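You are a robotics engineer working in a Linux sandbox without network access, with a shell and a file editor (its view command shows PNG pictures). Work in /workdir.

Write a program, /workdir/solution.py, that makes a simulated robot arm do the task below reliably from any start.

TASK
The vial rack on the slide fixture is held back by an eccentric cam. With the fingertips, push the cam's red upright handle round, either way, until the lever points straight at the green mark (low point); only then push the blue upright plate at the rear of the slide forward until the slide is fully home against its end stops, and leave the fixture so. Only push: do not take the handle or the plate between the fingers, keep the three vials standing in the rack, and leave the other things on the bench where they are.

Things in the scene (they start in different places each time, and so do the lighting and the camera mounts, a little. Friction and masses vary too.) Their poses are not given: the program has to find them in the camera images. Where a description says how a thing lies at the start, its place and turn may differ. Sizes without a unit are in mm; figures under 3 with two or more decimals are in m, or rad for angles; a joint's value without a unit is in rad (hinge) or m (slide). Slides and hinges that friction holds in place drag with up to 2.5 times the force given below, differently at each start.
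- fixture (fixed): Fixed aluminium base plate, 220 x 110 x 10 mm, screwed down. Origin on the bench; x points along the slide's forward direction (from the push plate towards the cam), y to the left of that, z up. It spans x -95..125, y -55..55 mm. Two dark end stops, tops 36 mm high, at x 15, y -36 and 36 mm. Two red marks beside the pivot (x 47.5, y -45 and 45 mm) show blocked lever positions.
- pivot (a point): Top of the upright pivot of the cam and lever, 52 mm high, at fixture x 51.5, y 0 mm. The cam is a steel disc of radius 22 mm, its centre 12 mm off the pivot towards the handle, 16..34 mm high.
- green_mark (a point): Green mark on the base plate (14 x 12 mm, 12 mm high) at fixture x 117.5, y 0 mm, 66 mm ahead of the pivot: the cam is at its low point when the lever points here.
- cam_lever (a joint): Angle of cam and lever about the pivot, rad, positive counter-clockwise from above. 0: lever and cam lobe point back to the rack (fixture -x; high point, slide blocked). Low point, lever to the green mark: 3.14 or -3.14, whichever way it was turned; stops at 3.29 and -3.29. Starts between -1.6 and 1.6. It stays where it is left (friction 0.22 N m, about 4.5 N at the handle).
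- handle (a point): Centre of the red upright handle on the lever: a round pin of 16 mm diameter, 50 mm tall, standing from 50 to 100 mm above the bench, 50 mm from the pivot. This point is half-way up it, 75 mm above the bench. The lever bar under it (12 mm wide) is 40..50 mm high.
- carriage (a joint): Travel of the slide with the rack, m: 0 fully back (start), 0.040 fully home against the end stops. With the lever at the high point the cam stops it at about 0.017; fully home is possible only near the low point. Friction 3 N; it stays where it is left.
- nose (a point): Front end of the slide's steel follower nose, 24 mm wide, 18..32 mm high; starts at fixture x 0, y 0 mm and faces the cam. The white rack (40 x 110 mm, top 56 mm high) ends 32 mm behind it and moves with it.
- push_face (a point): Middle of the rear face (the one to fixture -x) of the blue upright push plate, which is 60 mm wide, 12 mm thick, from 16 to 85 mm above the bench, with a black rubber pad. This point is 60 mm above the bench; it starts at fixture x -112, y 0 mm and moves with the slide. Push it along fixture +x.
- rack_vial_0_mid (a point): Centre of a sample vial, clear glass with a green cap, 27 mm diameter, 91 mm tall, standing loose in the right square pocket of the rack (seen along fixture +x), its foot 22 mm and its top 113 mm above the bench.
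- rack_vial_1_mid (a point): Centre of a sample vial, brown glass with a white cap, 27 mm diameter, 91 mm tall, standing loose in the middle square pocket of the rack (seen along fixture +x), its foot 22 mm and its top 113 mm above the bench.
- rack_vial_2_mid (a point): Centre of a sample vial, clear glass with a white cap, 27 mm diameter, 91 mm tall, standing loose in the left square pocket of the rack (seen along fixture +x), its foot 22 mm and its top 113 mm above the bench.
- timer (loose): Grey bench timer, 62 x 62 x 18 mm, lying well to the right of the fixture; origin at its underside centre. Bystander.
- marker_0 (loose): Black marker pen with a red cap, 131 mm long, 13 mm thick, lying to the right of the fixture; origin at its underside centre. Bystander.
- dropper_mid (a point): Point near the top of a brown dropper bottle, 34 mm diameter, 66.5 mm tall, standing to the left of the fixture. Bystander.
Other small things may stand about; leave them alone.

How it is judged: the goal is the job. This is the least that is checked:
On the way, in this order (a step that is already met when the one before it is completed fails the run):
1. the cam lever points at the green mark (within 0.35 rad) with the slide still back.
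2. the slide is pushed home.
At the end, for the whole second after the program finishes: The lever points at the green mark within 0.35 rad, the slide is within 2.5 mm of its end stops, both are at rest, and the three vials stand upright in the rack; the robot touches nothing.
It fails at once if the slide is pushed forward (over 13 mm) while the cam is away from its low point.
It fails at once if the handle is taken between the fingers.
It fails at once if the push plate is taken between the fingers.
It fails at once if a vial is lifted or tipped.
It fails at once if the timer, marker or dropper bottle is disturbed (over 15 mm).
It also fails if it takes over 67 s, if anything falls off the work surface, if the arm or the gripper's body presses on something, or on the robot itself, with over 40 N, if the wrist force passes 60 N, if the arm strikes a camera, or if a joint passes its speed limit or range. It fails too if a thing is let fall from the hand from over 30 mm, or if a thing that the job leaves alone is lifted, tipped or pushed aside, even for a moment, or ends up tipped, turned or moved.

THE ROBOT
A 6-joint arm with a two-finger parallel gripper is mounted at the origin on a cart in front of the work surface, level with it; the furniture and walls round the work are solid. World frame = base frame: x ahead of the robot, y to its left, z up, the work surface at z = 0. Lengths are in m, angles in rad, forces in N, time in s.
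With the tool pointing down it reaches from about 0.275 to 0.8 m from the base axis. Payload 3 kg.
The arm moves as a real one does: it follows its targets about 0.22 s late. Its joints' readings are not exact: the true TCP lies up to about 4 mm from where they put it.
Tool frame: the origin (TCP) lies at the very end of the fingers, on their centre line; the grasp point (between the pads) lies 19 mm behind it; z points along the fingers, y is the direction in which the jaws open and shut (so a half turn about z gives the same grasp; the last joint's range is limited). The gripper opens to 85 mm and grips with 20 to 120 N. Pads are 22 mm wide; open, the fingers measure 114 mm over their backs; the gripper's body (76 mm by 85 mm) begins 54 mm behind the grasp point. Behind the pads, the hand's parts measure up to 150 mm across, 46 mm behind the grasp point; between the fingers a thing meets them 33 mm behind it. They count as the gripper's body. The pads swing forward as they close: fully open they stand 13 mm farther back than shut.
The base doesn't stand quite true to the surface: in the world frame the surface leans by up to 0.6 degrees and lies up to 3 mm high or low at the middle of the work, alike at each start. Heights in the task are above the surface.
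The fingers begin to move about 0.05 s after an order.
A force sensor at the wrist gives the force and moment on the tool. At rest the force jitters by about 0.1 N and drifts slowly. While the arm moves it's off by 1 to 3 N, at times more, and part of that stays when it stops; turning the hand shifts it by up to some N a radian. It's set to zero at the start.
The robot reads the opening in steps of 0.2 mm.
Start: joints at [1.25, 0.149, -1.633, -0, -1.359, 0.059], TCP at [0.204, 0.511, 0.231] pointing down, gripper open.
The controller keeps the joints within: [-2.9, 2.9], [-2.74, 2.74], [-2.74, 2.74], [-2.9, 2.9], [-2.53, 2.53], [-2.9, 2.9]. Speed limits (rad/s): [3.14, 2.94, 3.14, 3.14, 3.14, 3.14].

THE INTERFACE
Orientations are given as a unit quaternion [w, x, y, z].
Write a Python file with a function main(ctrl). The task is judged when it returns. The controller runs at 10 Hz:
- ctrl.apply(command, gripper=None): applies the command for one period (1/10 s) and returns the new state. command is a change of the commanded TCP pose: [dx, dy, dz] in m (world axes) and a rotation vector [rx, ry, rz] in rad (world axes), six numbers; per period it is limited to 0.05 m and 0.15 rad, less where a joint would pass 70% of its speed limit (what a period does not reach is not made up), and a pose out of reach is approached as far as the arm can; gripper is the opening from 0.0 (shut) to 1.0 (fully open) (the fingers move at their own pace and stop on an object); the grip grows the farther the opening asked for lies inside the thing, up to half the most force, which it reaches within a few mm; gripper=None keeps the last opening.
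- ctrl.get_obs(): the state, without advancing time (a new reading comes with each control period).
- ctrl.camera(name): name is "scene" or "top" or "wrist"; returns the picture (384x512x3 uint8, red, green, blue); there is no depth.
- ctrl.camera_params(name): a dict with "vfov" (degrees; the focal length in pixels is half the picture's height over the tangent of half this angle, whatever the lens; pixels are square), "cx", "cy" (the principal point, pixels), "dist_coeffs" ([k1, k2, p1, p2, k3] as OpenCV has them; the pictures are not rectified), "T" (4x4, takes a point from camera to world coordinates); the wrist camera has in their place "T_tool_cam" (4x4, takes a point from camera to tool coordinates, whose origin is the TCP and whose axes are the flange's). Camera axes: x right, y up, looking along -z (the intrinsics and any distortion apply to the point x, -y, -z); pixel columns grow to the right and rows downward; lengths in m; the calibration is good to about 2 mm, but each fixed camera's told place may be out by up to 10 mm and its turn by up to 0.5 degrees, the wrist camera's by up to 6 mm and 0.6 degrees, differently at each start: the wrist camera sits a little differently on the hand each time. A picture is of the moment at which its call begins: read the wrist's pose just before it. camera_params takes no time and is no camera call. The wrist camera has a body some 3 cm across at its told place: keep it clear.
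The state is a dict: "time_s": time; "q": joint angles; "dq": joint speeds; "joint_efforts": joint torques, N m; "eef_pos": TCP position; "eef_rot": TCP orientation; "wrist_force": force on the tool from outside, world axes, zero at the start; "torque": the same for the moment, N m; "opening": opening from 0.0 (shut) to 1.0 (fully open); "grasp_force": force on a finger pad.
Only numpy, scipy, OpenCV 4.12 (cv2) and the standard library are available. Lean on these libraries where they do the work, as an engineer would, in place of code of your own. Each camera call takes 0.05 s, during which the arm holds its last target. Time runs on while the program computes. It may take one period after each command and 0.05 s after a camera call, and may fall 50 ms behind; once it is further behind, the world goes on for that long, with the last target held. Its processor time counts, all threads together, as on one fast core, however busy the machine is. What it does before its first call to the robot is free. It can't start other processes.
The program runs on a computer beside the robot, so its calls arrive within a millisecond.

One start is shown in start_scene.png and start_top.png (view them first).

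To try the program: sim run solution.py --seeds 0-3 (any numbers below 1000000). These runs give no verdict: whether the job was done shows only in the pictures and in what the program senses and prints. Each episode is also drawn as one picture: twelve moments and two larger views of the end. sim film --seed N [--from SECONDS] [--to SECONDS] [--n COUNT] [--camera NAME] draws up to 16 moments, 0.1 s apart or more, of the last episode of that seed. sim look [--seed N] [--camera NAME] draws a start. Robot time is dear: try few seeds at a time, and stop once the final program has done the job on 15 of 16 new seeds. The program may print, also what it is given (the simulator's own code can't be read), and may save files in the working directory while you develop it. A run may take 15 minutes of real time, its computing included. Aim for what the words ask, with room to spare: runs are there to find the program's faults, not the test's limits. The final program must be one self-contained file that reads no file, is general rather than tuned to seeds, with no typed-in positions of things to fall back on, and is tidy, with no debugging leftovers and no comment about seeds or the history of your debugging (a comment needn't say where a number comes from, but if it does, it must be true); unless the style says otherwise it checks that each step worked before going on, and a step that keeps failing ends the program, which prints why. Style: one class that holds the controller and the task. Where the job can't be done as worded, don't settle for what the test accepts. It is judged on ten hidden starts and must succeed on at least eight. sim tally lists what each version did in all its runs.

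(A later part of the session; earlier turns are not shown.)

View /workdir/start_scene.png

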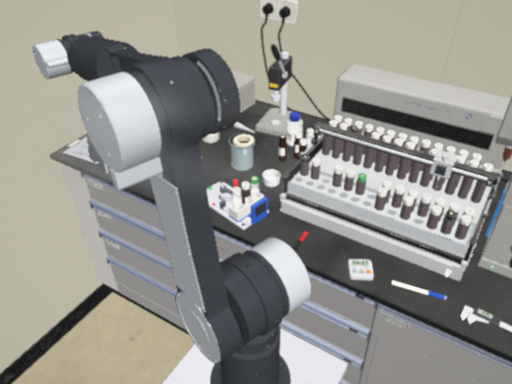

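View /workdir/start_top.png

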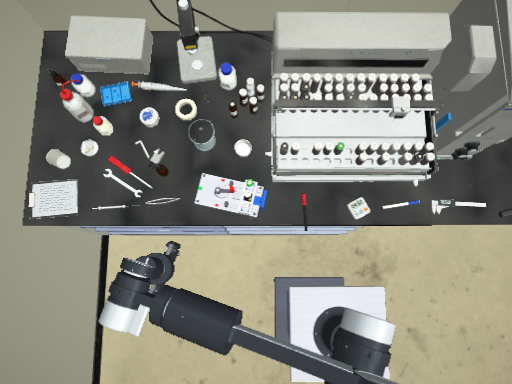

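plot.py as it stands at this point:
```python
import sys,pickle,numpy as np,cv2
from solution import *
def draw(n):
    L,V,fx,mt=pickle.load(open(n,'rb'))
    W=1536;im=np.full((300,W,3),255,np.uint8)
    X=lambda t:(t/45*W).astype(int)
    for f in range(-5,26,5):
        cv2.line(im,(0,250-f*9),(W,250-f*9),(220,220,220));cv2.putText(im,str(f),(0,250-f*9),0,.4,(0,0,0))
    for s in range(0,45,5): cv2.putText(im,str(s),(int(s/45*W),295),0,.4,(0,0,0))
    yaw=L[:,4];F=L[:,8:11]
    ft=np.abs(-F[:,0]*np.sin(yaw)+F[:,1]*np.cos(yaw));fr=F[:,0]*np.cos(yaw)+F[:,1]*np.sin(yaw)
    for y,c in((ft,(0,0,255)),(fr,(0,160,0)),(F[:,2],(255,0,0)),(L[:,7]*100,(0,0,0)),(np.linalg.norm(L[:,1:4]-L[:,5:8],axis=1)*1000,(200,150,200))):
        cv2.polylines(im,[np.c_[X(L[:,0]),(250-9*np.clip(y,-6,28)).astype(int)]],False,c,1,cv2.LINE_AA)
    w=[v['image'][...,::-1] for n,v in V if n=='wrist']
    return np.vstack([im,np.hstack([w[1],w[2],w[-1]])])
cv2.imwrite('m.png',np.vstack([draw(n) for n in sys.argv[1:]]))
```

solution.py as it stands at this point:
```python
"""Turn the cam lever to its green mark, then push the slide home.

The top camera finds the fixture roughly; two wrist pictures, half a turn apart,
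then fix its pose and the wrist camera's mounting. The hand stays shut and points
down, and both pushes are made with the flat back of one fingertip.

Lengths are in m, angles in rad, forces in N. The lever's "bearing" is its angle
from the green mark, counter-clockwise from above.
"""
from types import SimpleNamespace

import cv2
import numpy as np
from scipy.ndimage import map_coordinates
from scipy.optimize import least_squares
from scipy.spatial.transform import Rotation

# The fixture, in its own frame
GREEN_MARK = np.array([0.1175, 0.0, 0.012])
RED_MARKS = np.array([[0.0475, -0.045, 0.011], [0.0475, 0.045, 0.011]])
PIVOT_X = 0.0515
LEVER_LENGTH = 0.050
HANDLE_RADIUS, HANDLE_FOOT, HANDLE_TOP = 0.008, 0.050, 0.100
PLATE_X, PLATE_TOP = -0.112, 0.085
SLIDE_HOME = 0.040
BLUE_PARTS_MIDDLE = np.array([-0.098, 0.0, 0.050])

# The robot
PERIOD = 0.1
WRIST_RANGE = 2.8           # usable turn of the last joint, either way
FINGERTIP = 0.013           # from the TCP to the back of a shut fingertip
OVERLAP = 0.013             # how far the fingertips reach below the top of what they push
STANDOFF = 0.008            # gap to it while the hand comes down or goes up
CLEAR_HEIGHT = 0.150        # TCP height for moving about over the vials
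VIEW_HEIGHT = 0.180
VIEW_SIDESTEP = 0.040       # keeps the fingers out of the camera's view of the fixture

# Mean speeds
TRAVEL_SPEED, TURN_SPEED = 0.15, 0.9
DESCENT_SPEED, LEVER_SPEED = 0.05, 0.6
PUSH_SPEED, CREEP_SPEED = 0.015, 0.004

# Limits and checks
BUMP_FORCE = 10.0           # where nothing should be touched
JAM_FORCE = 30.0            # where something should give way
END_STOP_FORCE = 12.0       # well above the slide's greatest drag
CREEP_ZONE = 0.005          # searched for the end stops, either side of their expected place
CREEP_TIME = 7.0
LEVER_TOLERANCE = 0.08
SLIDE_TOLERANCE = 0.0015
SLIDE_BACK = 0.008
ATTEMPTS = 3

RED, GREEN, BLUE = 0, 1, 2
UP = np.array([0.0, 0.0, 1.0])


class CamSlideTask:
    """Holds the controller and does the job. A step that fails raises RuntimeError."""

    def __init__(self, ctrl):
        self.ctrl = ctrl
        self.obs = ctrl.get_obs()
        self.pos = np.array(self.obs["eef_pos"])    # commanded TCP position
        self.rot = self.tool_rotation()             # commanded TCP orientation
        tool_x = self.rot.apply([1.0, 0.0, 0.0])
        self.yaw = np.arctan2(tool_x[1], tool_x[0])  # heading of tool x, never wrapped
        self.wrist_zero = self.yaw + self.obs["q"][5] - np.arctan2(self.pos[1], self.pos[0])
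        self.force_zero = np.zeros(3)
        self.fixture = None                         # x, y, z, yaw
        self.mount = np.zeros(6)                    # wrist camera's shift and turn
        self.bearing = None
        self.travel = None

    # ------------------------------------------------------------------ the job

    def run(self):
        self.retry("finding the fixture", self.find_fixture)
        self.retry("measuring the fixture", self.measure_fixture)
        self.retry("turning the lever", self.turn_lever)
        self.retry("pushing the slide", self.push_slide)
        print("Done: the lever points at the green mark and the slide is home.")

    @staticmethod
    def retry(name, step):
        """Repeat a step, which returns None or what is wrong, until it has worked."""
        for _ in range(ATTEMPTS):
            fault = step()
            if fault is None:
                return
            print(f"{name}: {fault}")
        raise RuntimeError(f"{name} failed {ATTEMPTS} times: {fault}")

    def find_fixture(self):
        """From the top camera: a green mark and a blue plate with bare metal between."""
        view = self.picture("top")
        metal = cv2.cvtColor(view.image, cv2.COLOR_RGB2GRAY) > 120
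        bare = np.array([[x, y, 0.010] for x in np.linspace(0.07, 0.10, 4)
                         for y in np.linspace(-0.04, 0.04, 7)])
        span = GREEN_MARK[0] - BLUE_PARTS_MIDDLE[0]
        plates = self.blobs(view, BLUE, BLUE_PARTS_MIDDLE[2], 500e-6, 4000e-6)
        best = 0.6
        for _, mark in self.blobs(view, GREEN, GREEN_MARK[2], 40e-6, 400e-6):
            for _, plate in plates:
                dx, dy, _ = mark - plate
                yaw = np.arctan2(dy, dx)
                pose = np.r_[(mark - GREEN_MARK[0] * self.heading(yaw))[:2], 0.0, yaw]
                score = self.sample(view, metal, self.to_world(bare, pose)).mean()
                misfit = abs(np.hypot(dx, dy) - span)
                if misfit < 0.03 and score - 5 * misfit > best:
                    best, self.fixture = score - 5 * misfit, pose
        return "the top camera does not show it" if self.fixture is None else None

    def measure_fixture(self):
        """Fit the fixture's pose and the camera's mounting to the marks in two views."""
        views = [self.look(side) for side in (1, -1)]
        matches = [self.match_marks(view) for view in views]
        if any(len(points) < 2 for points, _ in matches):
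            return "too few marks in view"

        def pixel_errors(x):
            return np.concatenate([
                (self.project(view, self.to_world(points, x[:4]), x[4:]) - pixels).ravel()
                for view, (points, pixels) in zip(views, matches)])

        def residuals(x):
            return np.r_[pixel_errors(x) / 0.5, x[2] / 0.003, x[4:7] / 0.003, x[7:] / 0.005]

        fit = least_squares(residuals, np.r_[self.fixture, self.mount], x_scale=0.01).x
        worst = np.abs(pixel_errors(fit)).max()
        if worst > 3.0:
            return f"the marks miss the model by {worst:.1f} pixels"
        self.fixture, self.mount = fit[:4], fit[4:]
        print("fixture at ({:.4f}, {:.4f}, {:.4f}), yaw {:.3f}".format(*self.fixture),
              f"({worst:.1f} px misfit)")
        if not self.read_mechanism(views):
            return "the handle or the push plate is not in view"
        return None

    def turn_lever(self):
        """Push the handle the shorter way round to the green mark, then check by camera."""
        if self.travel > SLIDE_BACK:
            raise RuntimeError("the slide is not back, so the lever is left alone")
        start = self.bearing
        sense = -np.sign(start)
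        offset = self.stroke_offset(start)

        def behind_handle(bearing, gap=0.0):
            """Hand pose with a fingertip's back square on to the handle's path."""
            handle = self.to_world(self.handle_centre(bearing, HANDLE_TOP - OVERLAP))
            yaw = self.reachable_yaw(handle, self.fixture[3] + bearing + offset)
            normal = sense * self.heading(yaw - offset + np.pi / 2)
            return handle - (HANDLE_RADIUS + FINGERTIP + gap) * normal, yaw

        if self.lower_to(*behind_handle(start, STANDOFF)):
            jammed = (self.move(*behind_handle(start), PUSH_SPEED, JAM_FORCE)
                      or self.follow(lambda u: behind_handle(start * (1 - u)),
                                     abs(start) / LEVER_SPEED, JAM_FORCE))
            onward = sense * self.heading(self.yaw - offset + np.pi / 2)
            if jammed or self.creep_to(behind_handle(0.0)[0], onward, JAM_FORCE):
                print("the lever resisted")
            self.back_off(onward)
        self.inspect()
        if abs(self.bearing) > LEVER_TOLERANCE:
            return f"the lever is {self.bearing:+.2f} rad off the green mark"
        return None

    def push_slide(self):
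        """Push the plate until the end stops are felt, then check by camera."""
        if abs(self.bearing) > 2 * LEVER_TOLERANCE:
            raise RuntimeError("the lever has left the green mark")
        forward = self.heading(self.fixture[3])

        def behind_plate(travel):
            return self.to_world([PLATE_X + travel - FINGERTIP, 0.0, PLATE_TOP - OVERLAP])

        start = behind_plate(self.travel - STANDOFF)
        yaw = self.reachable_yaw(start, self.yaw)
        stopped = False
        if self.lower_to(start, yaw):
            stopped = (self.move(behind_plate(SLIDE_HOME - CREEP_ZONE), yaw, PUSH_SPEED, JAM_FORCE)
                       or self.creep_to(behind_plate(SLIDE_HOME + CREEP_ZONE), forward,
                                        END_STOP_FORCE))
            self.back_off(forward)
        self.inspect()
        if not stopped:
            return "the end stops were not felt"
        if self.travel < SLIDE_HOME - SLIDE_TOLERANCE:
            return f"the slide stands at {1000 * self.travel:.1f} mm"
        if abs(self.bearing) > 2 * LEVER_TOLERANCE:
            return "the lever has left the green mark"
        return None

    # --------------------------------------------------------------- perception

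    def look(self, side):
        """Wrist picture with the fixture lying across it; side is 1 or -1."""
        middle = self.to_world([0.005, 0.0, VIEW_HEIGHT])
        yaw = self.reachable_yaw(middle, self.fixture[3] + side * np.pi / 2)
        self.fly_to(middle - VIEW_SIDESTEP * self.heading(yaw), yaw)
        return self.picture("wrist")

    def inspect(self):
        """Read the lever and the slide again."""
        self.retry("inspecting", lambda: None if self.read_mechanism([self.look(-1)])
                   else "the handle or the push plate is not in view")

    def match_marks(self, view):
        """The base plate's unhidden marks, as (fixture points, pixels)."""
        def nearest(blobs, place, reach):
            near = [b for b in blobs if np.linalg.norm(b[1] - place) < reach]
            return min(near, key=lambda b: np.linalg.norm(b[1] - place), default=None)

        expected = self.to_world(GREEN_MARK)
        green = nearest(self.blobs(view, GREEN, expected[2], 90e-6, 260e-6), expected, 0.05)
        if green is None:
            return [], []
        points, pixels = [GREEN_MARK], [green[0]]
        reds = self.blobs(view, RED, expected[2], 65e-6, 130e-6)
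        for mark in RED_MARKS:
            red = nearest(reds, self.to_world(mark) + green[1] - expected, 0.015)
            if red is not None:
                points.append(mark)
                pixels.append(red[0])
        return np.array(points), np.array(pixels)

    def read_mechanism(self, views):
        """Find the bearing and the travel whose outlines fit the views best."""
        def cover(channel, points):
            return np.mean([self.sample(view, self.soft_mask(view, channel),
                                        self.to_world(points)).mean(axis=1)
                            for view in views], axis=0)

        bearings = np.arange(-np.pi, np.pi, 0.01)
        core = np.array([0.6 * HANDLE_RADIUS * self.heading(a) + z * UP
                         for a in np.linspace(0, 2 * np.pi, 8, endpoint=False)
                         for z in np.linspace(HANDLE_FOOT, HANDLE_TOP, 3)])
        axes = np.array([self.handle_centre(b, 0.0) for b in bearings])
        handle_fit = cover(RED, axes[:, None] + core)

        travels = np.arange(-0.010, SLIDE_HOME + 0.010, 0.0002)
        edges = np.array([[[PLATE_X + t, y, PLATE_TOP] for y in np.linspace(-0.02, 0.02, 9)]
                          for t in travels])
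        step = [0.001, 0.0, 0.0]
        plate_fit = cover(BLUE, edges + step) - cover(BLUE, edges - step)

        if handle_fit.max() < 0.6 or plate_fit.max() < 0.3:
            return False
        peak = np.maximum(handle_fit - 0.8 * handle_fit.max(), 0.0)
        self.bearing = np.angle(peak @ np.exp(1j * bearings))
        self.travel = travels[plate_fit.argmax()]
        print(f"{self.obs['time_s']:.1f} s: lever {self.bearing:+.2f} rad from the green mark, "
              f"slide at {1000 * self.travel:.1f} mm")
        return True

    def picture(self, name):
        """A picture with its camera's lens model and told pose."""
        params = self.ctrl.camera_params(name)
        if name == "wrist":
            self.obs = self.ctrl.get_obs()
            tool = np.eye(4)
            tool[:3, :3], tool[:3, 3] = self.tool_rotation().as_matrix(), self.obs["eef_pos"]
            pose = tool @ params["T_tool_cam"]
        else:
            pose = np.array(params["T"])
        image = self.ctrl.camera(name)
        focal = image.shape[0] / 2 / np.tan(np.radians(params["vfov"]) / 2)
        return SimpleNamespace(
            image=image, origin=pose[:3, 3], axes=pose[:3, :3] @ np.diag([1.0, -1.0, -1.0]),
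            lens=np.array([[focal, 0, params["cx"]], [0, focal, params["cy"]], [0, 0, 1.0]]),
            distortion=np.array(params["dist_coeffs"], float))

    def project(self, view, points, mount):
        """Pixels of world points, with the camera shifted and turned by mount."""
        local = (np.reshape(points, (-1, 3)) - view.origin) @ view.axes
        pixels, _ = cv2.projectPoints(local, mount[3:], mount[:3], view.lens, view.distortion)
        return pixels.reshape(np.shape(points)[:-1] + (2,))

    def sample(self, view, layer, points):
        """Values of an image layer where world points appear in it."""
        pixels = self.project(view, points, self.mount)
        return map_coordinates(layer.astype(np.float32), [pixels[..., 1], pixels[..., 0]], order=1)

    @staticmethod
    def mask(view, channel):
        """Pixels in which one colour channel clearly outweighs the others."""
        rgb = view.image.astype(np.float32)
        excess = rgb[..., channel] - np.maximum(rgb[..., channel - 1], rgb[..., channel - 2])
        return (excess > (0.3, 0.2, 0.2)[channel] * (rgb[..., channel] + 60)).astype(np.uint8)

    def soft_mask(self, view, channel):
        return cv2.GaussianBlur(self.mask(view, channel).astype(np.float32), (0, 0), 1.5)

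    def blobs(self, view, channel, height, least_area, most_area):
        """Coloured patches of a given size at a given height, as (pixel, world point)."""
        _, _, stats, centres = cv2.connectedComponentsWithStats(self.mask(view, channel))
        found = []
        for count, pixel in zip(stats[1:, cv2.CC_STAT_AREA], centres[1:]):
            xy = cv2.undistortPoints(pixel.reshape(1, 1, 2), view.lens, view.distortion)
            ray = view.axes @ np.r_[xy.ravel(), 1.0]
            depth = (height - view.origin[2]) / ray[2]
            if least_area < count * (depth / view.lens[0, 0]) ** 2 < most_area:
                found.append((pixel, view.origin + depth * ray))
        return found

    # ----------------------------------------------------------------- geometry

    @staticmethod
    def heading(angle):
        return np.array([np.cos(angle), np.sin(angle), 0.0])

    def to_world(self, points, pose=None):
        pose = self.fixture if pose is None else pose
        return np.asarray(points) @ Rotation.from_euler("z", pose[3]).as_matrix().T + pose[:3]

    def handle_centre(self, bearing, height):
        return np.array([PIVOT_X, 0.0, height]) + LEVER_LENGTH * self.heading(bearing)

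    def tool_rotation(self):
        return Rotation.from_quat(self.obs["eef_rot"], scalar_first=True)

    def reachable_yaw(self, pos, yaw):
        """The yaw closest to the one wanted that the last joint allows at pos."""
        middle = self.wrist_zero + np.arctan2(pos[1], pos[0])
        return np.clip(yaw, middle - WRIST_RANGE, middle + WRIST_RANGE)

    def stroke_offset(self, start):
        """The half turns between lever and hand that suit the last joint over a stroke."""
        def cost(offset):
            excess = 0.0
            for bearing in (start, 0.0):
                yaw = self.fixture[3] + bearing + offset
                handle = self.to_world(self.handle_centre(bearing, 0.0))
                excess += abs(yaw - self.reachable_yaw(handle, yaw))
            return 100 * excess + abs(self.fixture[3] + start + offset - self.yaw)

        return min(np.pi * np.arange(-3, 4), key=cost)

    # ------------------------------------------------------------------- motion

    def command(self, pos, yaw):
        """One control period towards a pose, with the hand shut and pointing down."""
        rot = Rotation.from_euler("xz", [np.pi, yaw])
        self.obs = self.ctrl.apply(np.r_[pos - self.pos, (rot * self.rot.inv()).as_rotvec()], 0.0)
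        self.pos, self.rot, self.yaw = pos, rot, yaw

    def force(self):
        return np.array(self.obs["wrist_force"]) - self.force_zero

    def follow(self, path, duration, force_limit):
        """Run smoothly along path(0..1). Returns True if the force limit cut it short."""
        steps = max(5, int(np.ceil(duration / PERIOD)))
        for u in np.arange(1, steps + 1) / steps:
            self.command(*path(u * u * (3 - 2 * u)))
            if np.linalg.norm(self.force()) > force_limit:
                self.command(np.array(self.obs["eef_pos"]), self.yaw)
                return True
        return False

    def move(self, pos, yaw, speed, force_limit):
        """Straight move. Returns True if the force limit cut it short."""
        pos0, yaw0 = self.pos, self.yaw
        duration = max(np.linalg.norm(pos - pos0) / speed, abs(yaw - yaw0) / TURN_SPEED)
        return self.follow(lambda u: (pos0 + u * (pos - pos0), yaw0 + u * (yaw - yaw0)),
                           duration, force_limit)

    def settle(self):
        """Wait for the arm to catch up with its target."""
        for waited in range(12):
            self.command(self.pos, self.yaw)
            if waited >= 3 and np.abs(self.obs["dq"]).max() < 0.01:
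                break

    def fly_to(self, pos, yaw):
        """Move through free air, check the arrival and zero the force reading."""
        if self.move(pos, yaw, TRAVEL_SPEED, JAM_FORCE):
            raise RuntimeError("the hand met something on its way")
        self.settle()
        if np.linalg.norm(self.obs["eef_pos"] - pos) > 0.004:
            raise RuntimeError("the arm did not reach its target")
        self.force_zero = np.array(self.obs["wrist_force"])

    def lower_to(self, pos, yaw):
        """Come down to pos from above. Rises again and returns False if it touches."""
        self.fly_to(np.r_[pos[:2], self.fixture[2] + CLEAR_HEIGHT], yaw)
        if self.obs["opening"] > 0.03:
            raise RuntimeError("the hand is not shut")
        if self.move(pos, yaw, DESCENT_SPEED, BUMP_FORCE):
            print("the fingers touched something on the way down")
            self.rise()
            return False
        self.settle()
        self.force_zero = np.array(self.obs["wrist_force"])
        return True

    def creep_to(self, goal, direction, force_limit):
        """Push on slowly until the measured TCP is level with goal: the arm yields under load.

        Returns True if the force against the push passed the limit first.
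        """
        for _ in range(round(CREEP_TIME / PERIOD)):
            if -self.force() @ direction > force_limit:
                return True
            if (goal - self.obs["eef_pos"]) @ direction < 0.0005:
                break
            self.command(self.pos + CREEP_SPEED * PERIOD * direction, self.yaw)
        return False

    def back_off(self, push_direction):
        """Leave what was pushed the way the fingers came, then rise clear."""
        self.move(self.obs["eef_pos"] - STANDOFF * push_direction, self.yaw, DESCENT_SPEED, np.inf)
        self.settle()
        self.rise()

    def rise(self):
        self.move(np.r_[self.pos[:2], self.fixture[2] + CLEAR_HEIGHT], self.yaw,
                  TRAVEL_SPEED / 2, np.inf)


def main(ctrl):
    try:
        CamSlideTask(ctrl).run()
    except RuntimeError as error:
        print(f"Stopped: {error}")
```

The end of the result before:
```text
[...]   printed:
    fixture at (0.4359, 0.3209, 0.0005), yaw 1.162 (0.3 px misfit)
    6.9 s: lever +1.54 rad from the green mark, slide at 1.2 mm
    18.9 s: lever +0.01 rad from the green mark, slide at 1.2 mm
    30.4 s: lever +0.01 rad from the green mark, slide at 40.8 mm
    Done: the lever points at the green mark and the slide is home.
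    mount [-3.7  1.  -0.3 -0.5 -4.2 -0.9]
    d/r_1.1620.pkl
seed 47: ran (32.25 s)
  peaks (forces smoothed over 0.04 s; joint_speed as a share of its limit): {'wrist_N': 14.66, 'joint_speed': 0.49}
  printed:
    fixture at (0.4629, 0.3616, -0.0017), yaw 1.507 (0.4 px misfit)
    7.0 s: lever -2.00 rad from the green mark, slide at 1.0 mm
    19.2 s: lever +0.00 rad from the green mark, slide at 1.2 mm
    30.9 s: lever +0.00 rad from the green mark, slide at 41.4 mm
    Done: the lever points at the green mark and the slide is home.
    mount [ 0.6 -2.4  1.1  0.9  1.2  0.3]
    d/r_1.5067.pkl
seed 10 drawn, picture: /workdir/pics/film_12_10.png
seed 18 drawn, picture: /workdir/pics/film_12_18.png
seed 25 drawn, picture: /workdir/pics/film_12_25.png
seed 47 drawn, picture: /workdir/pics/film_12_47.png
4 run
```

```bash
cd /workdir; python3 plot.py d/r_1.0414.pkl d/r_1.1620.pkl d/r_1.5067.pkl; python3 -c "
import pickle,glob,numpy as np
for n in glob.glob('d/r_*'):
    L=pickle.load(open(n,'rb'))[0]; print(n,L[:,11].min().round(2),L[:,11].max().round(2),'max opening after 3s',L[L[:,0]>3,12].max())
"; sed -n 15,175p solution.py; awk 'length>100' solution.py
```

View /workdir/m.png

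```text
d/r_0.9983.pkl -1.9 1.37 max opening after 3s 0.0
d/r_1.4793.pkl -2.34 2.53 max opening after 3s 0.0
d/r_1.2743.pkl -2.18 2.72 max opening after 3s 0.0
d/r_1.0074.pkl -1.9 2.52 max opening after 3s 0.0
d/r_1.0414.pkl -1.95 2.82 max opening after 3s 0.0
d/r_1.2463.pkl -2.18 2.7 max opening after 3s 0.0
d/r_1.0013.pkl -1.93 2.56 max opening after 3s 0.0
d/r_1.5067.pkl -2.38 1.18 max opening after 3s 0.0
d/r_1.1620.pkl -2.09 2.79 max opening after 3s 0.0
from scipy.optimize import least_squares
from scipy.spatial.transform import Rotation

# The fixture, in its own frame
GREEN_MARK = np.array([0.1175, 0.0, 0.012])
RED_MARKS = np.array([[0.0475, -0.045, 0.011], [0.0475, 0.045, 0.011]])
PIVOT_X = 0.0515
LEVER_LENGTH = 0.050
HANDLE_RADIUS, HANDLE_FOOT, HANDLE_TOP = 0.008, 0.050, 0.100
PLATE_X, PLATE_TOP = -0.112, 0.085
SLIDE_HOME = 0.040
BLUE_PARTS_MIDDLE = np.array([-0.098, 0.0, 0.050])

# The robot
PERIOD = 0.1
WRIST_RANGE = 2.8           # usable turn of the last joint, either way
FINGERTIP = 0.013           # from the TCP to the back of a shut fingertip
OVERLAP = 0.013             # how far the fingertips reach below the top of what they push
STANDOFF = 0.008            # gap to it while the hand comes down or goes up
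CLEAR_HEIGHT = 0.150        # TCP height for moving about over the vials
VIEW_HEIGHT = 0.180
VIEW_SIDESTEP = 0.040       # keeps the fingers out of the camera's view of the fixture

# Mean speeds
TRAVEL_SPEED, TURN_SPEED = 0.15, 0.9
DESCENT_SPEED, LEVER_SPEED = 0.05, 0.6
PUSH_SPEED, CREEP_SPEED = 0.015, 0.004

# Limits and checks
BUMP_FORCE = 10.0           # where nothing should be touched
JAM_FORCE = 30.0            # where something should give way
END_STOP_FORCE = 12.0       # well above the slide's greatest drag
CREEP_ZONE = 0.005          # searched for the end stops, either side of their expected place
CREEP_TIME = 7.0
LEVER_TOLERANCE = 0.08
SLIDE_TOLERANCE = 0.0015
SLIDE_BACK = 0.008
ATTEMPTS = 3

RED, GREEN, BLUE = 0, 1, 2
UP = np.array([0.0, 0.0, 1.0])


class CamSlideTask:
    """Holds the controller and does the job. A step that fails raises RuntimeError."""

    def __init__(self, ctrl):
        self.ctrl = ctrl
        self.obs = ctrl.get_obs()
        self.pos = np.array(self.obs["eef_pos"])    # commanded TCP position
        self.rot = self.tool_rotation()             # commanded TCP orientation
        tool_x = self.rot.apply([1.0, 0.0, 0.0])
        self.yaw = np.arctan2(tool_x[1], tool_x[0])  # heading of tool x, never wrapped
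        self.wrist_zero = self.yaw + self.obs["q"][5] - np.arctan2(self.pos[1], self.pos[0])
        self.force_zero = np.zeros(3)
        self.fixture = None                         # x, y, z, yaw
        self.mount = np.zeros(6)                    # wrist camera's shift and turn
        self.bearing = None
        self.travel = None

    # ------------------------------------------------------------------ the job

    def run(self):
        self.retry("finding the fixture", self.find_fixture)
        self.retry("measuring the fixture", self.measure_fixture)
        self.retry("turning the lever", self.turn_lever)
        self.retry("pushing the slide", self.push_slide)
        print("Done: the lever points at the green mark and the slide is home.")

    @staticmethod
    def retry(name, step):
        """Repeat a step, which returns None or what is wrong, until it has worked."""
        for _ in range(ATTEMPTS):
            fault = step()
            if fault is None:
                return
            print(f"{name}: {fault}")
        raise RuntimeError(f"{name} failed {ATTEMPTS} times: {fault}")

    def find_fixture(self):
        """From the top camera: a green mark and a blue plate with bare metal between."""
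        view = self.picture("top")
        metal = cv2.cvtColor(view.image, cv2.COLOR_RGB2GRAY) > 120
        bare = np.array([[x, y, 0.010] for x in np.linspace(0.07, 0.10, 4)
                         for y in np.linspace(-0.04, 0.04, 7)])
        span = GREEN_MARK[0] - BLUE_PARTS_MIDDLE[0]
        plates = self.blobs(view, BLUE, BLUE_PARTS_MIDDLE[2], 500e-6, 4000e-6)
        best = 0.6
        for _, mark in self.blobs(view, GREEN, GREEN_MARK[2], 40e-6, 400e-6):
            for _, plate in plates:
                dx, dy, _ = mark - plate
                yaw = np.arctan2(dy, dx)
                pose = np.r_[(mark - GREEN_MARK[0] * self.heading(yaw))[:2], 0.0, yaw]
                score = self.sample(view, metal, self.to_world(bare, pose)).mean()
                misfit = abs(np.hypot(dx, dy) - span)
                if misfit < 0.03 and score - 5 * misfit > best:
                    best, self.fixture = score - 5 * misfit, pose
        return "the top camera does not show it" if self.fixture is None else None

    def measure_fixture(self):
        """Fit the fixture's pose and the camera's mounting to the marks in two views."""
        views = [self.look(side) for side in (1, -1)]
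        matches = [self.match_marks(view) for view in views]
        if any(len(points) < 2 for points, _ in matches):
            return "too few marks in view"

        def pixel_errors(x):
            return np.concatenate([
                (self.project(view, self.to_world(points, x[:4]), x[4:]) - pixels).ravel()
                for view, (points, pixels) in zip(views, matches)])

        def residuals(x):
            return np.r_[pixel_errors(x) / 0.5, x[2] / 0.003, x[4:7] / 0.003, x[7:] / 0.005]

        fit = least_squares(residuals, np.r_[self.fixture, self.mount], x_scale=0.01).x
        worst = np.abs(pixel_errors(fit)).max()
        if worst > 3.0:
            return f"the marks miss the model by {worst:.1f} pixels"
        self.fixture, self.mount = fit[:4], fit[4:]
        print("fixture at ({:.4f}, {:.4f}, {:.4f}), yaw {:.3f}".format(*self.fixture),
              f"({worst:.1f} px misfit)")
        if not self.read_mechanism(views):
            return "the handle or the push plate is not in view"
        return None

    def turn_lever(self):
        """Push the handle the shorter way round to the green mark, then check by camera."""
        if self.travel > SLIDE_BACK:
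            raise RuntimeError("the slide is not back, so the lever is left alone")
        start = self.bearing
        sense = -np.sign(start)
        offset = self.stroke_offset(start)

        def behind_handle(bearing, gap=0.0):
            """Hand pose with a fingertip's back square on to the handle's path."""
            handle = self.to_world(self.handle_centre(bearing, HANDLE_TOP - OVERLAP))
            yaw = self.reachable_yaw(handle, self.fixture[3] + bearing + offset)
            normal = sense * self.heading(yaw - offset + np.pi / 2)
            return handle - (HANDLE_RADIUS + FINGERTIP + gap) * normal, yaw

        if self.lower_to(*behind_handle(start, STANDOFF)):
            jammed = (self.move(*behind_handle(start), PUSH_SPEED, JAM_FORCE)
                      or self.follow(lambda u: behind_handle(start * (1 - u)),
                                     abs(start) / LEVER_SPEED, JAM_FORCE))
            onward = sense * self.heading(self.yaw - offset + np.pi / 2)
            if jammed or self.creep_to(behind_handle(0.0)[0], onward, JAM_FORCE):
                print("the lever resisted")
            self.back_off(onward)
        self.inspect()
        if abs(self.bearing) > LEVER_TOLERANCE:
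            return f"the lever is {self.bearing:+.2f} rad off the green mark"
        return None

    def push_slide(self):
        """Push the plate until the end stops are felt, then check by camera."""
        if abs(self.bearing) > 2 * LEVER_TOLERANCE:
            raise RuntimeError("the lever has left the green mark")
        forward = self.heading(self.fixture[3])

        def behind_plate(travel):
            return self.to_world([PLATE_X + travel - FINGERTIP, 0.0, PLATE_TOP - OVERLAP])
```

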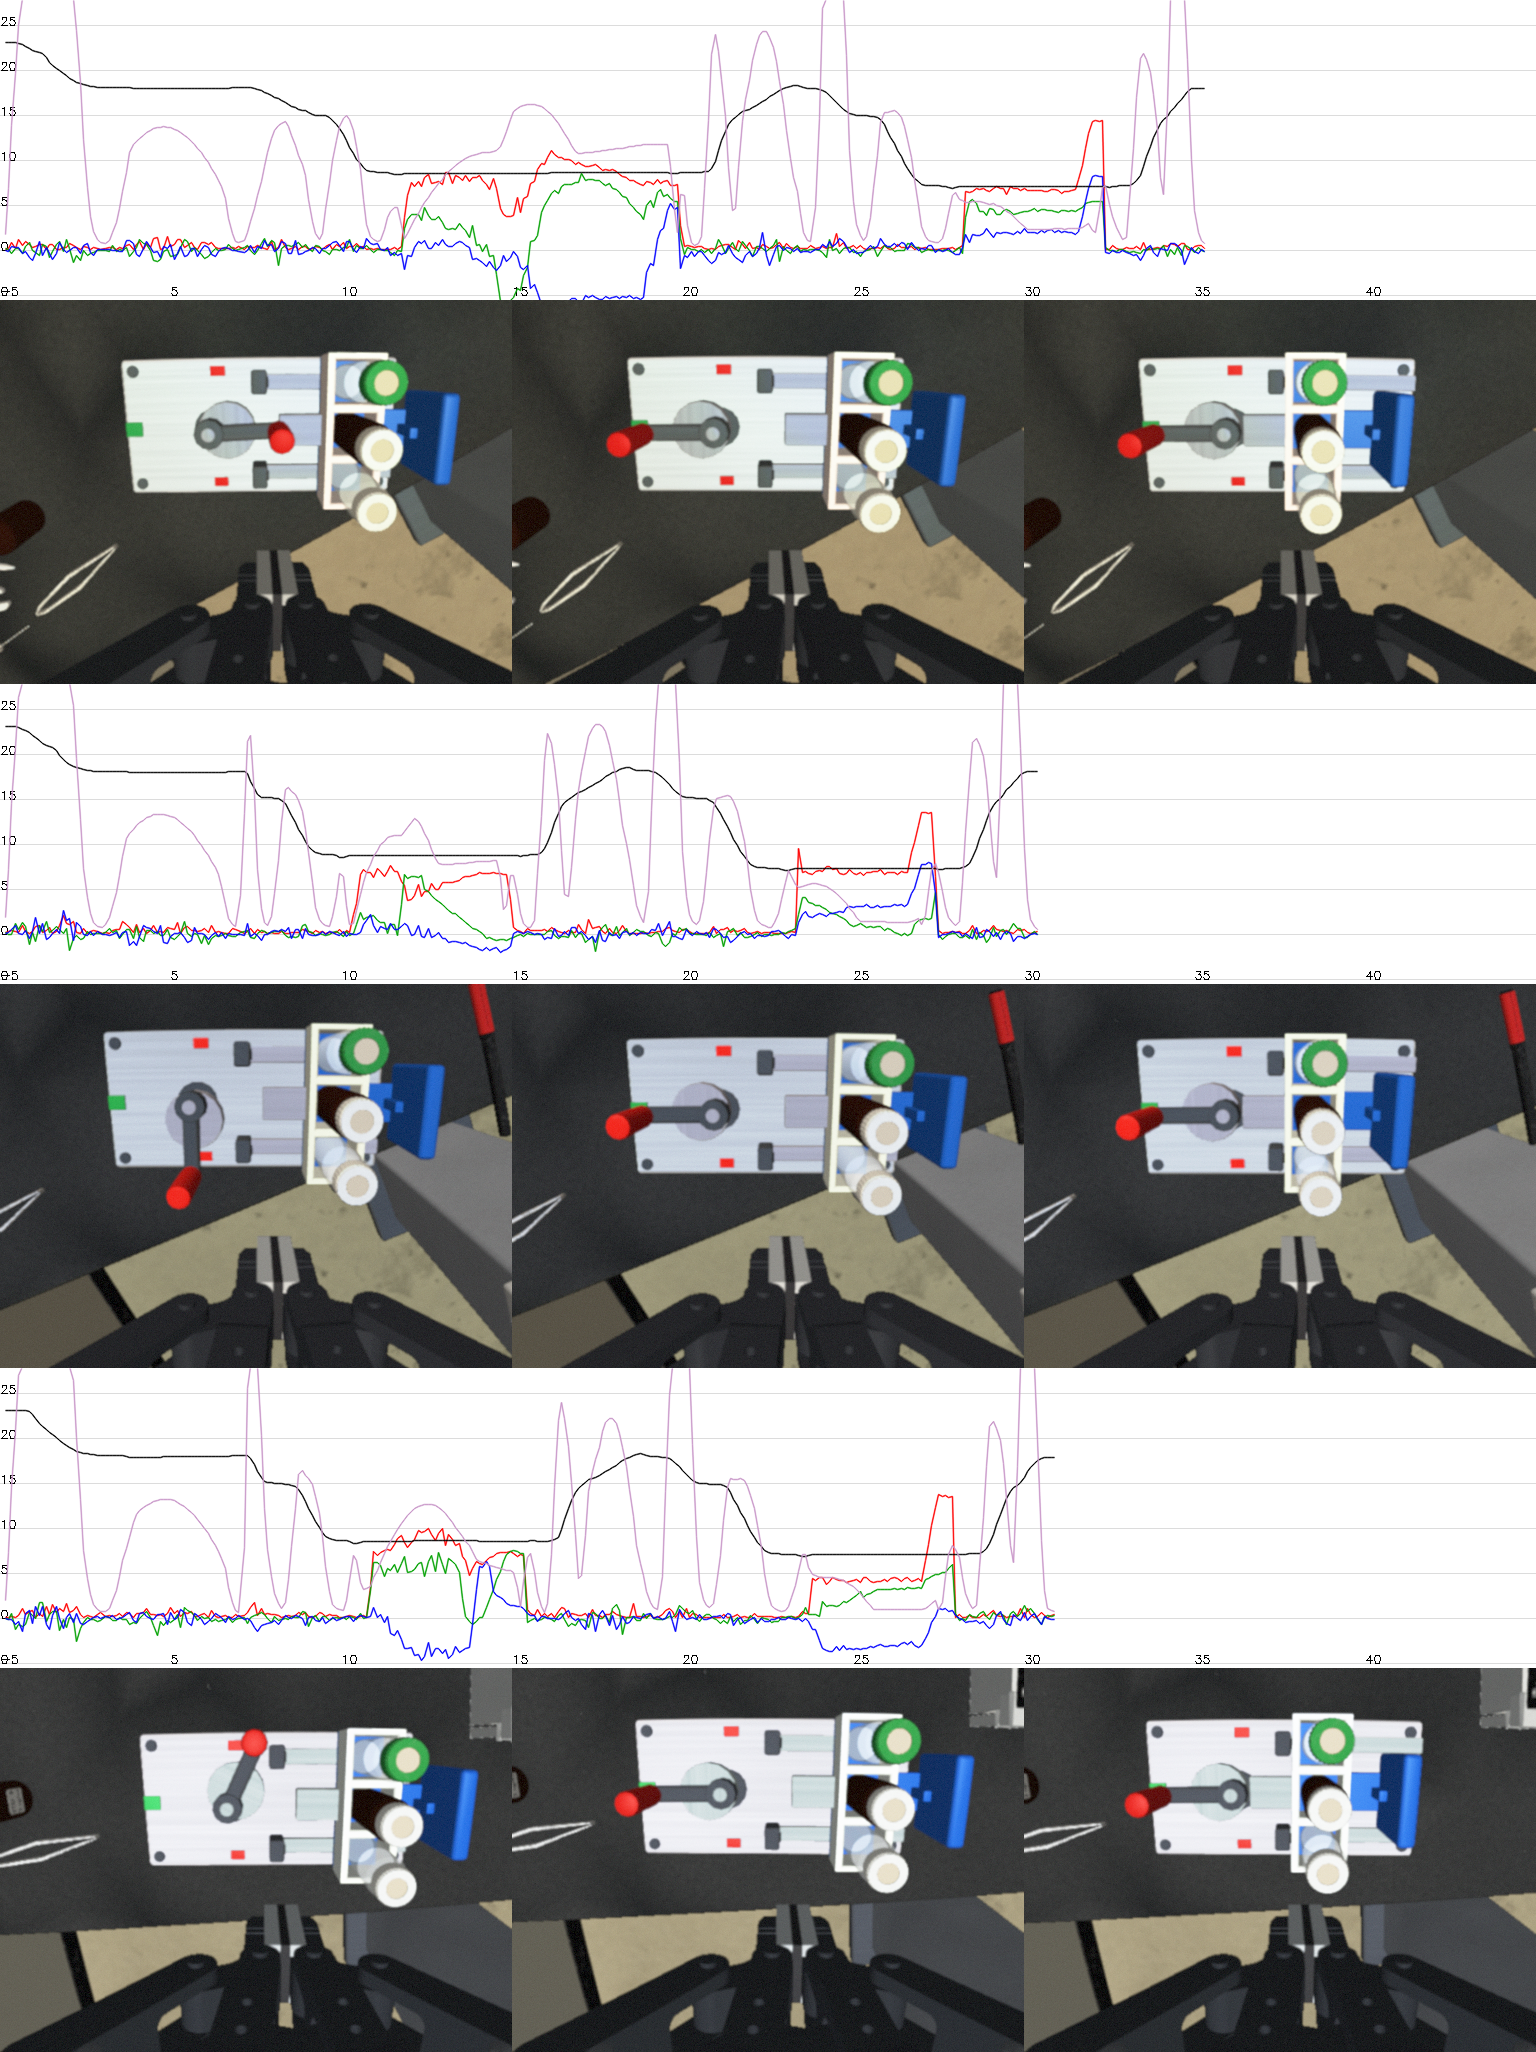

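```bash
cd /workdir; cat > t4.py <<'E'
import pickle,glob,numpy as np,cv2
from solution import *
np.set_printoptions(precision=2,suppress=True)
for n in sorted(glob.glob('d/r_*')):
    L,V,fx,mt=pickle.load(open(n,'rb'))
    t=CamSlideTask.__new__(CamSlideTask);t.fixture=fx;t.mount=mt
    out=[]
    for k,(name,v) in enumerate(V[:3]):
        v=SimpleNamespace(**v)
        for ch,ms in ((1,[GREEN_MARK]),(0,RED_MARKS if k else [])):
            _,lab,st,ce=cv2.connectedComponentsWithStats(t.mask(v,ch))
            for m in ms:
                w=t.to_world(m);p=t.project(v,w,mt);i=1+np.argmin(np.linalg.norm(ce[1:]-p,axis=1))
                out.append(int(st[i,4]*(((w-v.origin)@v.axes)[2]/v.lens[0,0])**2*1e6))
    v=SimpleNamespace(**V[-1][1])
    core=np.array([0.6*HANDLE_RADIUS*t.heading(a)+z*UP for a in np.linspace(0,2*np.pi,8,endpoint=False) for z in np.linspace(.05,.1,3)])
    h=t.sample(v,t.soft_mask(v,0),t.to_world(core+t.handle_centre(0,0))).mean()
    tr=np.arange(-.01,.05,.0002);e=np.array([[[PLATE_X+x,y,PLATE_TOP] for y in np.linspace(-.02,.02,9)] for x in tr]);m=t.soft_mask(v,2)
    pf=(t.sample(v,m,t.to_world(e+[.001,0,0]))-t.sample(v,m,t.to_world(e-[.001,0,0]))).mean(1)
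    print(n,out,'handle %.2f plate %.2f other %.2f'%(h,pf.max(),pf[np.abs(tr-tr[pf.argmax()])>.004].max()))
E
python3 t4.py
```

```text
d/r_0.9983.pkl [154, 162, 44, 82, 157, 475, 81] handle 0.96 plate 0.68 other 0.00
d/r_1.0013.pkl [155, 151, 76, 74, 142, 78, 72] handle 0.98 plate 0.67 other 0.00
d/r_1.0074.pkl [158, 141, 73, 73, 152, 76, 73] handle 0.98 plate 0.68 other 0.00
d/r_1.0414.pkl [142, 151, 72, 77, 150, 81, 73] handle 0.99 plate 0.68 other 0.00
d/r_1.1620.pkl [149, 140, 81, 670, 142, 84, 78] handle 0.98 plate 0.68 other 0.00
d/r_1.2463.pkl [147, 140, 76, 81, 146, 76, 80] handle 0.94 plate 0.68 other 0.00
d/r_1.2743.pkl [152, 161, 80, 548, 159, 83, 0] handle 0.98 plate 0.69 other 0.00
d/r_1.4793.pkl [223, 152, 84, 75, 157, 84, 76] handle 0.98 plate 0.68 other 0.00
d/r_1.5067.pkl [159, 152, 70, 75, 154, 419, 75] handle 0.98 plate 0.68 other 0.00
```

```bash
cd /workdir; sed -i 's/65e-6, 130e-6/55e-6, 130e-6/; s/^WRIST_RANGE = 2.8  /WRIST_RANGE = 2.75 /' solution.py; sim run solution.py --seeds 1000-1007
```

```text
seed 1000: ran (36.75 s)
  peaks (forces smoothed over 0.04 s; joint_speed as a share of its limit): {'wrist_N': 16.46, 'joint_speed': 0.44}
  printed:
    fixture at (0.4662, 0.3856, 0.0011), yaw 1.070 (0.3 px misfit)
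    6.9 s: lever -3.05 rad from the green mark, slide at 0.6 mm
    23.4 s: lever +0.01 rad from the green mark, slide at 0.8 mm
    35.4 s: lever +0.01 rad from the green mark, slide at 40.6 mm
    Done: the lever points at the green mark and the slide is home.
seed 1001: ran (32.25 s)
  peaks (forces smoothed over 0.04 s; joint_speed as a share of its limit): {'wrist_N': 16.4, 'joint_speed': 0.48}
  printed:
    fixture at (0.4462, 0.3482, -0.0003), yaw 1.432 (0.1 px misfit)
    7.0 s: lever +1.77 rad from the green mark, slide at 0.8 mm
    19.1 s: lever +0.00 rad from the green mark, slide at 1.2 mm
    30.9 s: lever +0.00 rad from the green mark, slide at 41.0 mm
    Done: the lever points at the green mark and the slide is home.
seed 1002: ran (35.55 s)
  peaks (forces smoothed over 0.04 s; joint_speed as a share of its limit): {'wrist_N': 25.9, 'joint_speed': 0.43}
  printed:
    fixture at (0.4876, 0.3649, 0.0023), yaw 1.165 (0.2 px misfit)
    7.1 s: lever +2.59 rad from the green mark, slide at 1.2 mm
    22.2 s: lever -0.02 rad from the green mark, slide at 1.4 mm
    34.2 s: lever -0.02 rad from the green mark, slide at 41.2 mm
    Done: the lever points at the green mark and the slide is home.
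seed 1003: ran (34.75 s)
  peaks (forces smoothed over 0.04 s; joint_speed as a share of its limit): {'wrist_N': 18.52, 'joint_speed': 0.46}
  printed:
    fixture at (0.4616, 0.3530, -0.0003), yaw 1.324 (0.3 px misfit)
    6.9 s: lever -2.33 rad from the green mark, slide at 1.0 mm
    21.6 s: lever +0.02 rad from the green mark, slide at 1.0 mm
    33.4 s: lever +0.02 rad from the green mark, slide at 40.6 mm
    Done: the lever points at the green mark and the slide is home.
seed 1004: ran (35.85 s)
  peaks (forces smoothed over 0.04 s; joint_speed as a share of its limit): {'wrist_N': 16.16, 'joint_speed': 0.44}
  printed:
    fixture at (0.4279, 0.3288, 0.0024), yaw 1.170 (0.4 px misfit)
    7.0 s: lever -2.76 rad from the green mark, slide at 0.8 mm
    22.9 s: lever -0.03 rad from the green mark, slide at 1.2 mm
    34.5 s: lever -0.03 rad from the green mark, slide at 41.0 mm
    Done: the lever points at the green mark and the slide is home.
seed 1005: ran (33.55 s)
  peaks (forces smoothed over 0.04 s; joint_speed as a share of its limit): {'wrist_N': 14.99, 'joint_speed': 0.44}
  printed:
    fixture at (0.4721, 0.3628, 0.0016), yaw 1.304 (0.2 px misfit)
    7.0 s: lever -2.05 rad from the green mark, slide at 0.8 mm
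    20.4 s: lever -0.02 rad from the green mark, slide at 0.8 mm
    32.2 s: lever -0.02 rad from the green mark, slide at 40.6 mm
    Done: the lever points at the green mark and the slide is home.
seed 1006: ran (34.25 s)
  peaks (forces smoothed over 0.04 s; joint_speed as a share of its limit): {'wrist_N': 16.99, 'joint_speed': 0.43}
  printed:
    fixture at (0.4760, 0.3620, -0.0018), yaw 1.079 (0.4 px misfit)
    7.0 s: lever -2.17 rad from the green mark, slide at 1.2 mm
    21.2 s: lever -0.01 rad from the green mark, slide at 1.2 mm
    32.9 s: lever -0.01 rad from the green mark, slide at 41.0 mm
    Done: the lever points at the green mark and the slide is home.
seed 1007: ran (35.95 s)
  peaks (forces smoothed over 0.04 s; joint_speed as a share of its limit): {'wrist_N': 16.02, 'joint_speed': 0.44}
  printed:
    fixture at (0.4311, 0.3699, -0.0003), yaw 1.059 (0.2 px misfit)
    6.8 s: lever -2.87 rad from the green mark, slide at 1.2 mm
    22.9 s: lever -0.02 rad from the green mark, slide at 1.2 mm
    34.6 s: lever -0.02 rad from the green mark, slide at 41.0 mm
    Done: the lever points at the green mark and the slide is home.
seed 1000 drawn, picture: /workdir/pics/film_20_1000.png
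seed 1001 drawn, picture: /workdir/pics/film_20_1001.png
seed 1002 drawn, picture: /workdir/pics/film_20_1002.png
seed 1003 drawn, picture: /workdir/pics/film_20_1003.png
seed 1004 drawn, picture: /workdir/pics/film_20_1004.png
seed 1005 drawn, picture: /workdir/pics/film_20_1005.png
seed 1006 drawn, picture: /workdir/pics/film_20_1006.png
seed 1007 drawn, picture: /workdir/pics/film_20_1007.png
8 run
```

```bash
cd /workdir; cat solution.py hook.py > dev.py; sim run dev.py --seeds 1002 | tail -5; python3 plot.py d/r_1.16[45]*.pkl; sim film --seed 1002 --from 10 --to 19 --n 12 --camera wrist; ls pics/part*1002*; cp pics/part*1002.png f.png
```

View /workdir/m.png

View /workdir/f.png

```text
    Done: the lever points at the green mark and the slide is home.
    mount [ 0.1  1.1 -2.1 -1.2 -0.1 -0. ]
    d/r_1.1655.pkl
seed 1002 drawn, picture: /workdir/pics/film_21_1002.png
1 run
picture: /workdir/pics/part_4_1002.png
pics/part_4_1002.png
```

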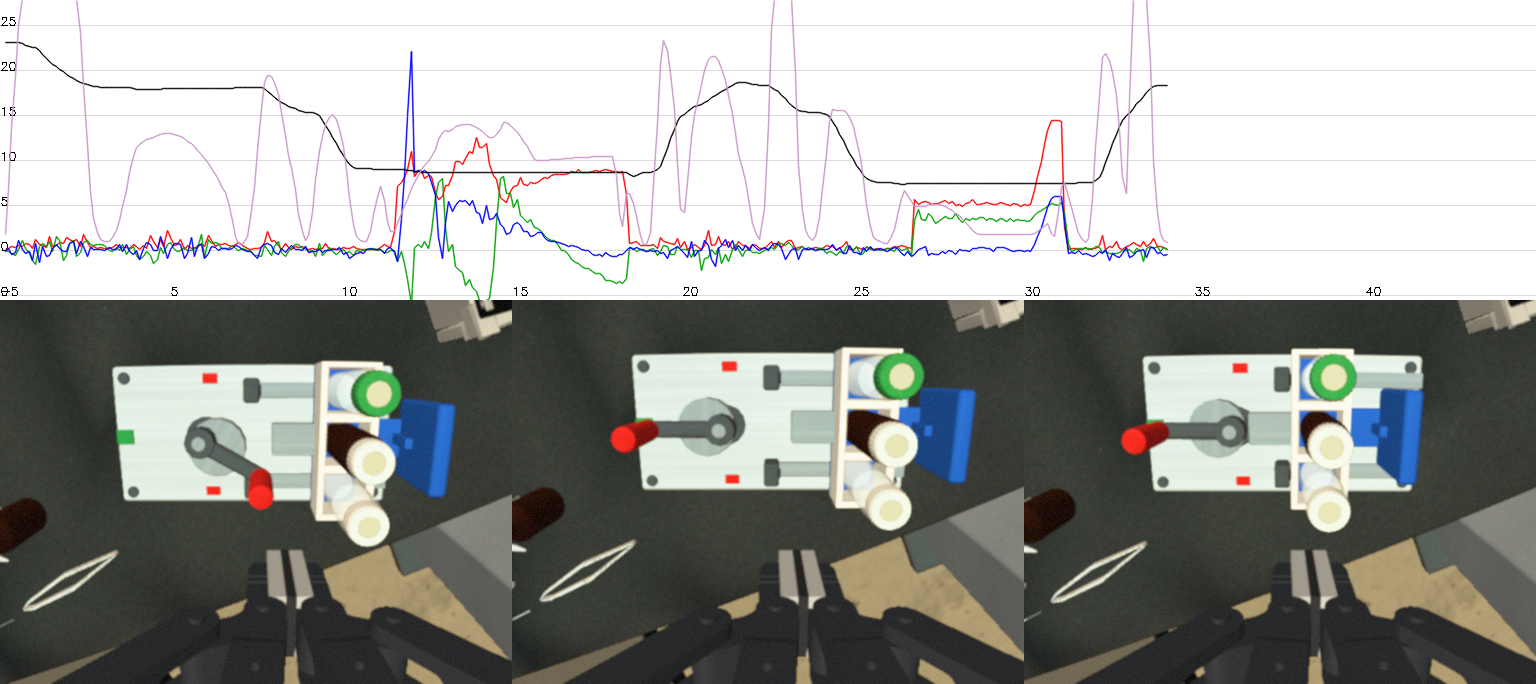

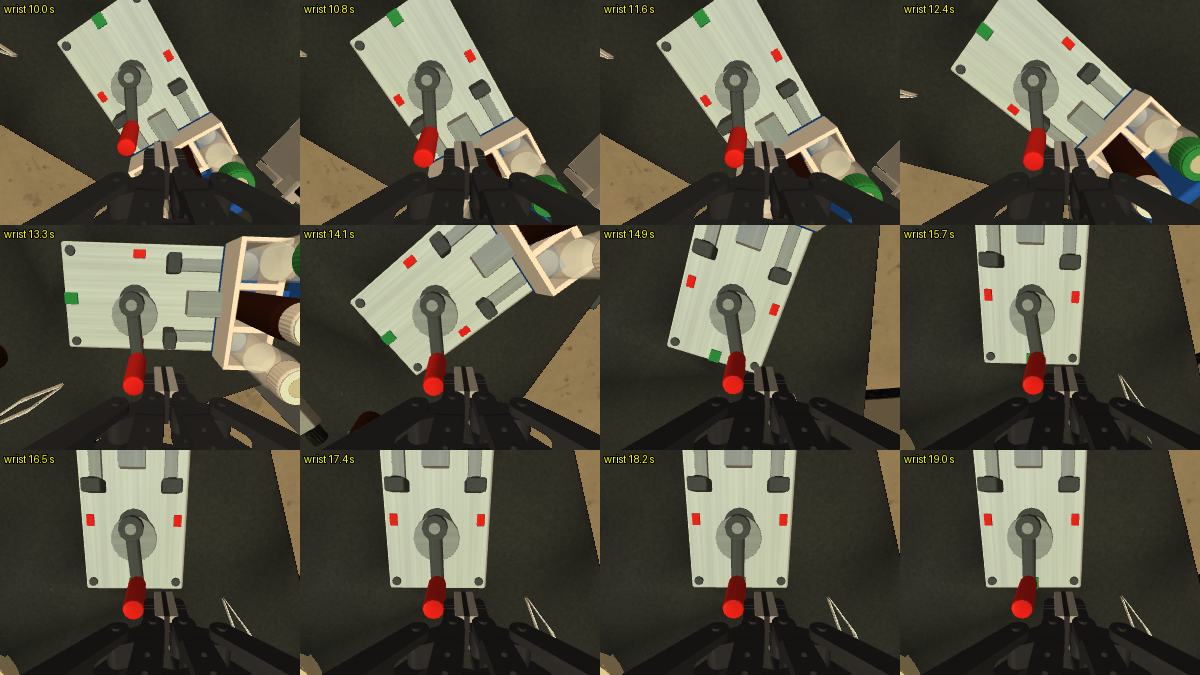

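```bash
cd /workdir; cat solution.py > dev2.py; cat >> dev2.py <<'E'

def main(ctrl):
    t=CamSlideTask(ctrl); t.run()
    f=t.heading(t.fixture[3]); yaw=t.yaw
    for i,ov in enumerate([5,8,11,14,17,20,23,26]):
        P=lambda d:t.to_world([PLATE_X+SLIDE_HOME-d,0,PLATE_TOP-ov/1000])
        d=0.016+max(0,ov-11)*0.0005
        if i==0: t.lower_to(P(d),yaw)
        else: t.move(P(d),yaw,0.03,15); t.settle()
        hit=t.creep_to(P(0.004),f,5.0)
        p=t.obs['eef_pos']-t.fixture[:3]
        print(ov,hit,'overlap %.1f thickness %.1f'%(85-p[2]*1000,-72-p@f*1000),np.round(t.force(),1),t.obs['time_s'])
        t.move(P(d+0.002),yaw,0.03,99)
    t.rise()
E
sim run dev2.py --seeds 1002
```

```text
seed 1002: stopped at 67.00 s: out of time (67.0 s)
  peaks (forces smoothed over 0.04 s; joint_speed as a share of its limit): {'wrist_N': 25.9, 'joint_speed': 0.43}
  printed:
    fixture at (0.4876, 0.3649, 0.0023), yaw 1.165 (0.2 px misfit)
    7.1 s: lever +2.59 rad from the green mark, slide at 1.2 mm
    22.2 s: lever -0.02 rad from the green mark, slide at 1.4 mm
    34.2 s: lever -0.02 rad from the green mark, slide at 41.2 mm
    Done: the lever points at the green mark and the slide is home.
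    5 True overlap 4.5 thickness 5.8 [-2.1 -5.7  3.2] 40.25
    8 True overlap 7.5 thickness 5.9 [-1.6 -4.9  2.5] 44.65
    11 True overlap 10.6 thickness 11.4 [-0.  -8.   2.9] 47.75
    14 True overlap 13.6 thickness 12.6 [ 0.6 -7.   1.9] 50.55
    17 True overlap 16.5 thickness 12.9 [-0.7 -5.8  1.9] 53.75
    20 True overlap 19.5 thickness 13.0 [-2.  -6.4  4. ] 57.35
    23 True overlap 22.5 thickness 13.1 [-2.2 -6.4  3.9] 61.35
    26 True overlap 25.5 thickness 13.1 [-2.1 -5.4  3.6] 65.65
seed 1002 drawn, picture: /workdir/pics/film_22_1002.png
1 run
```

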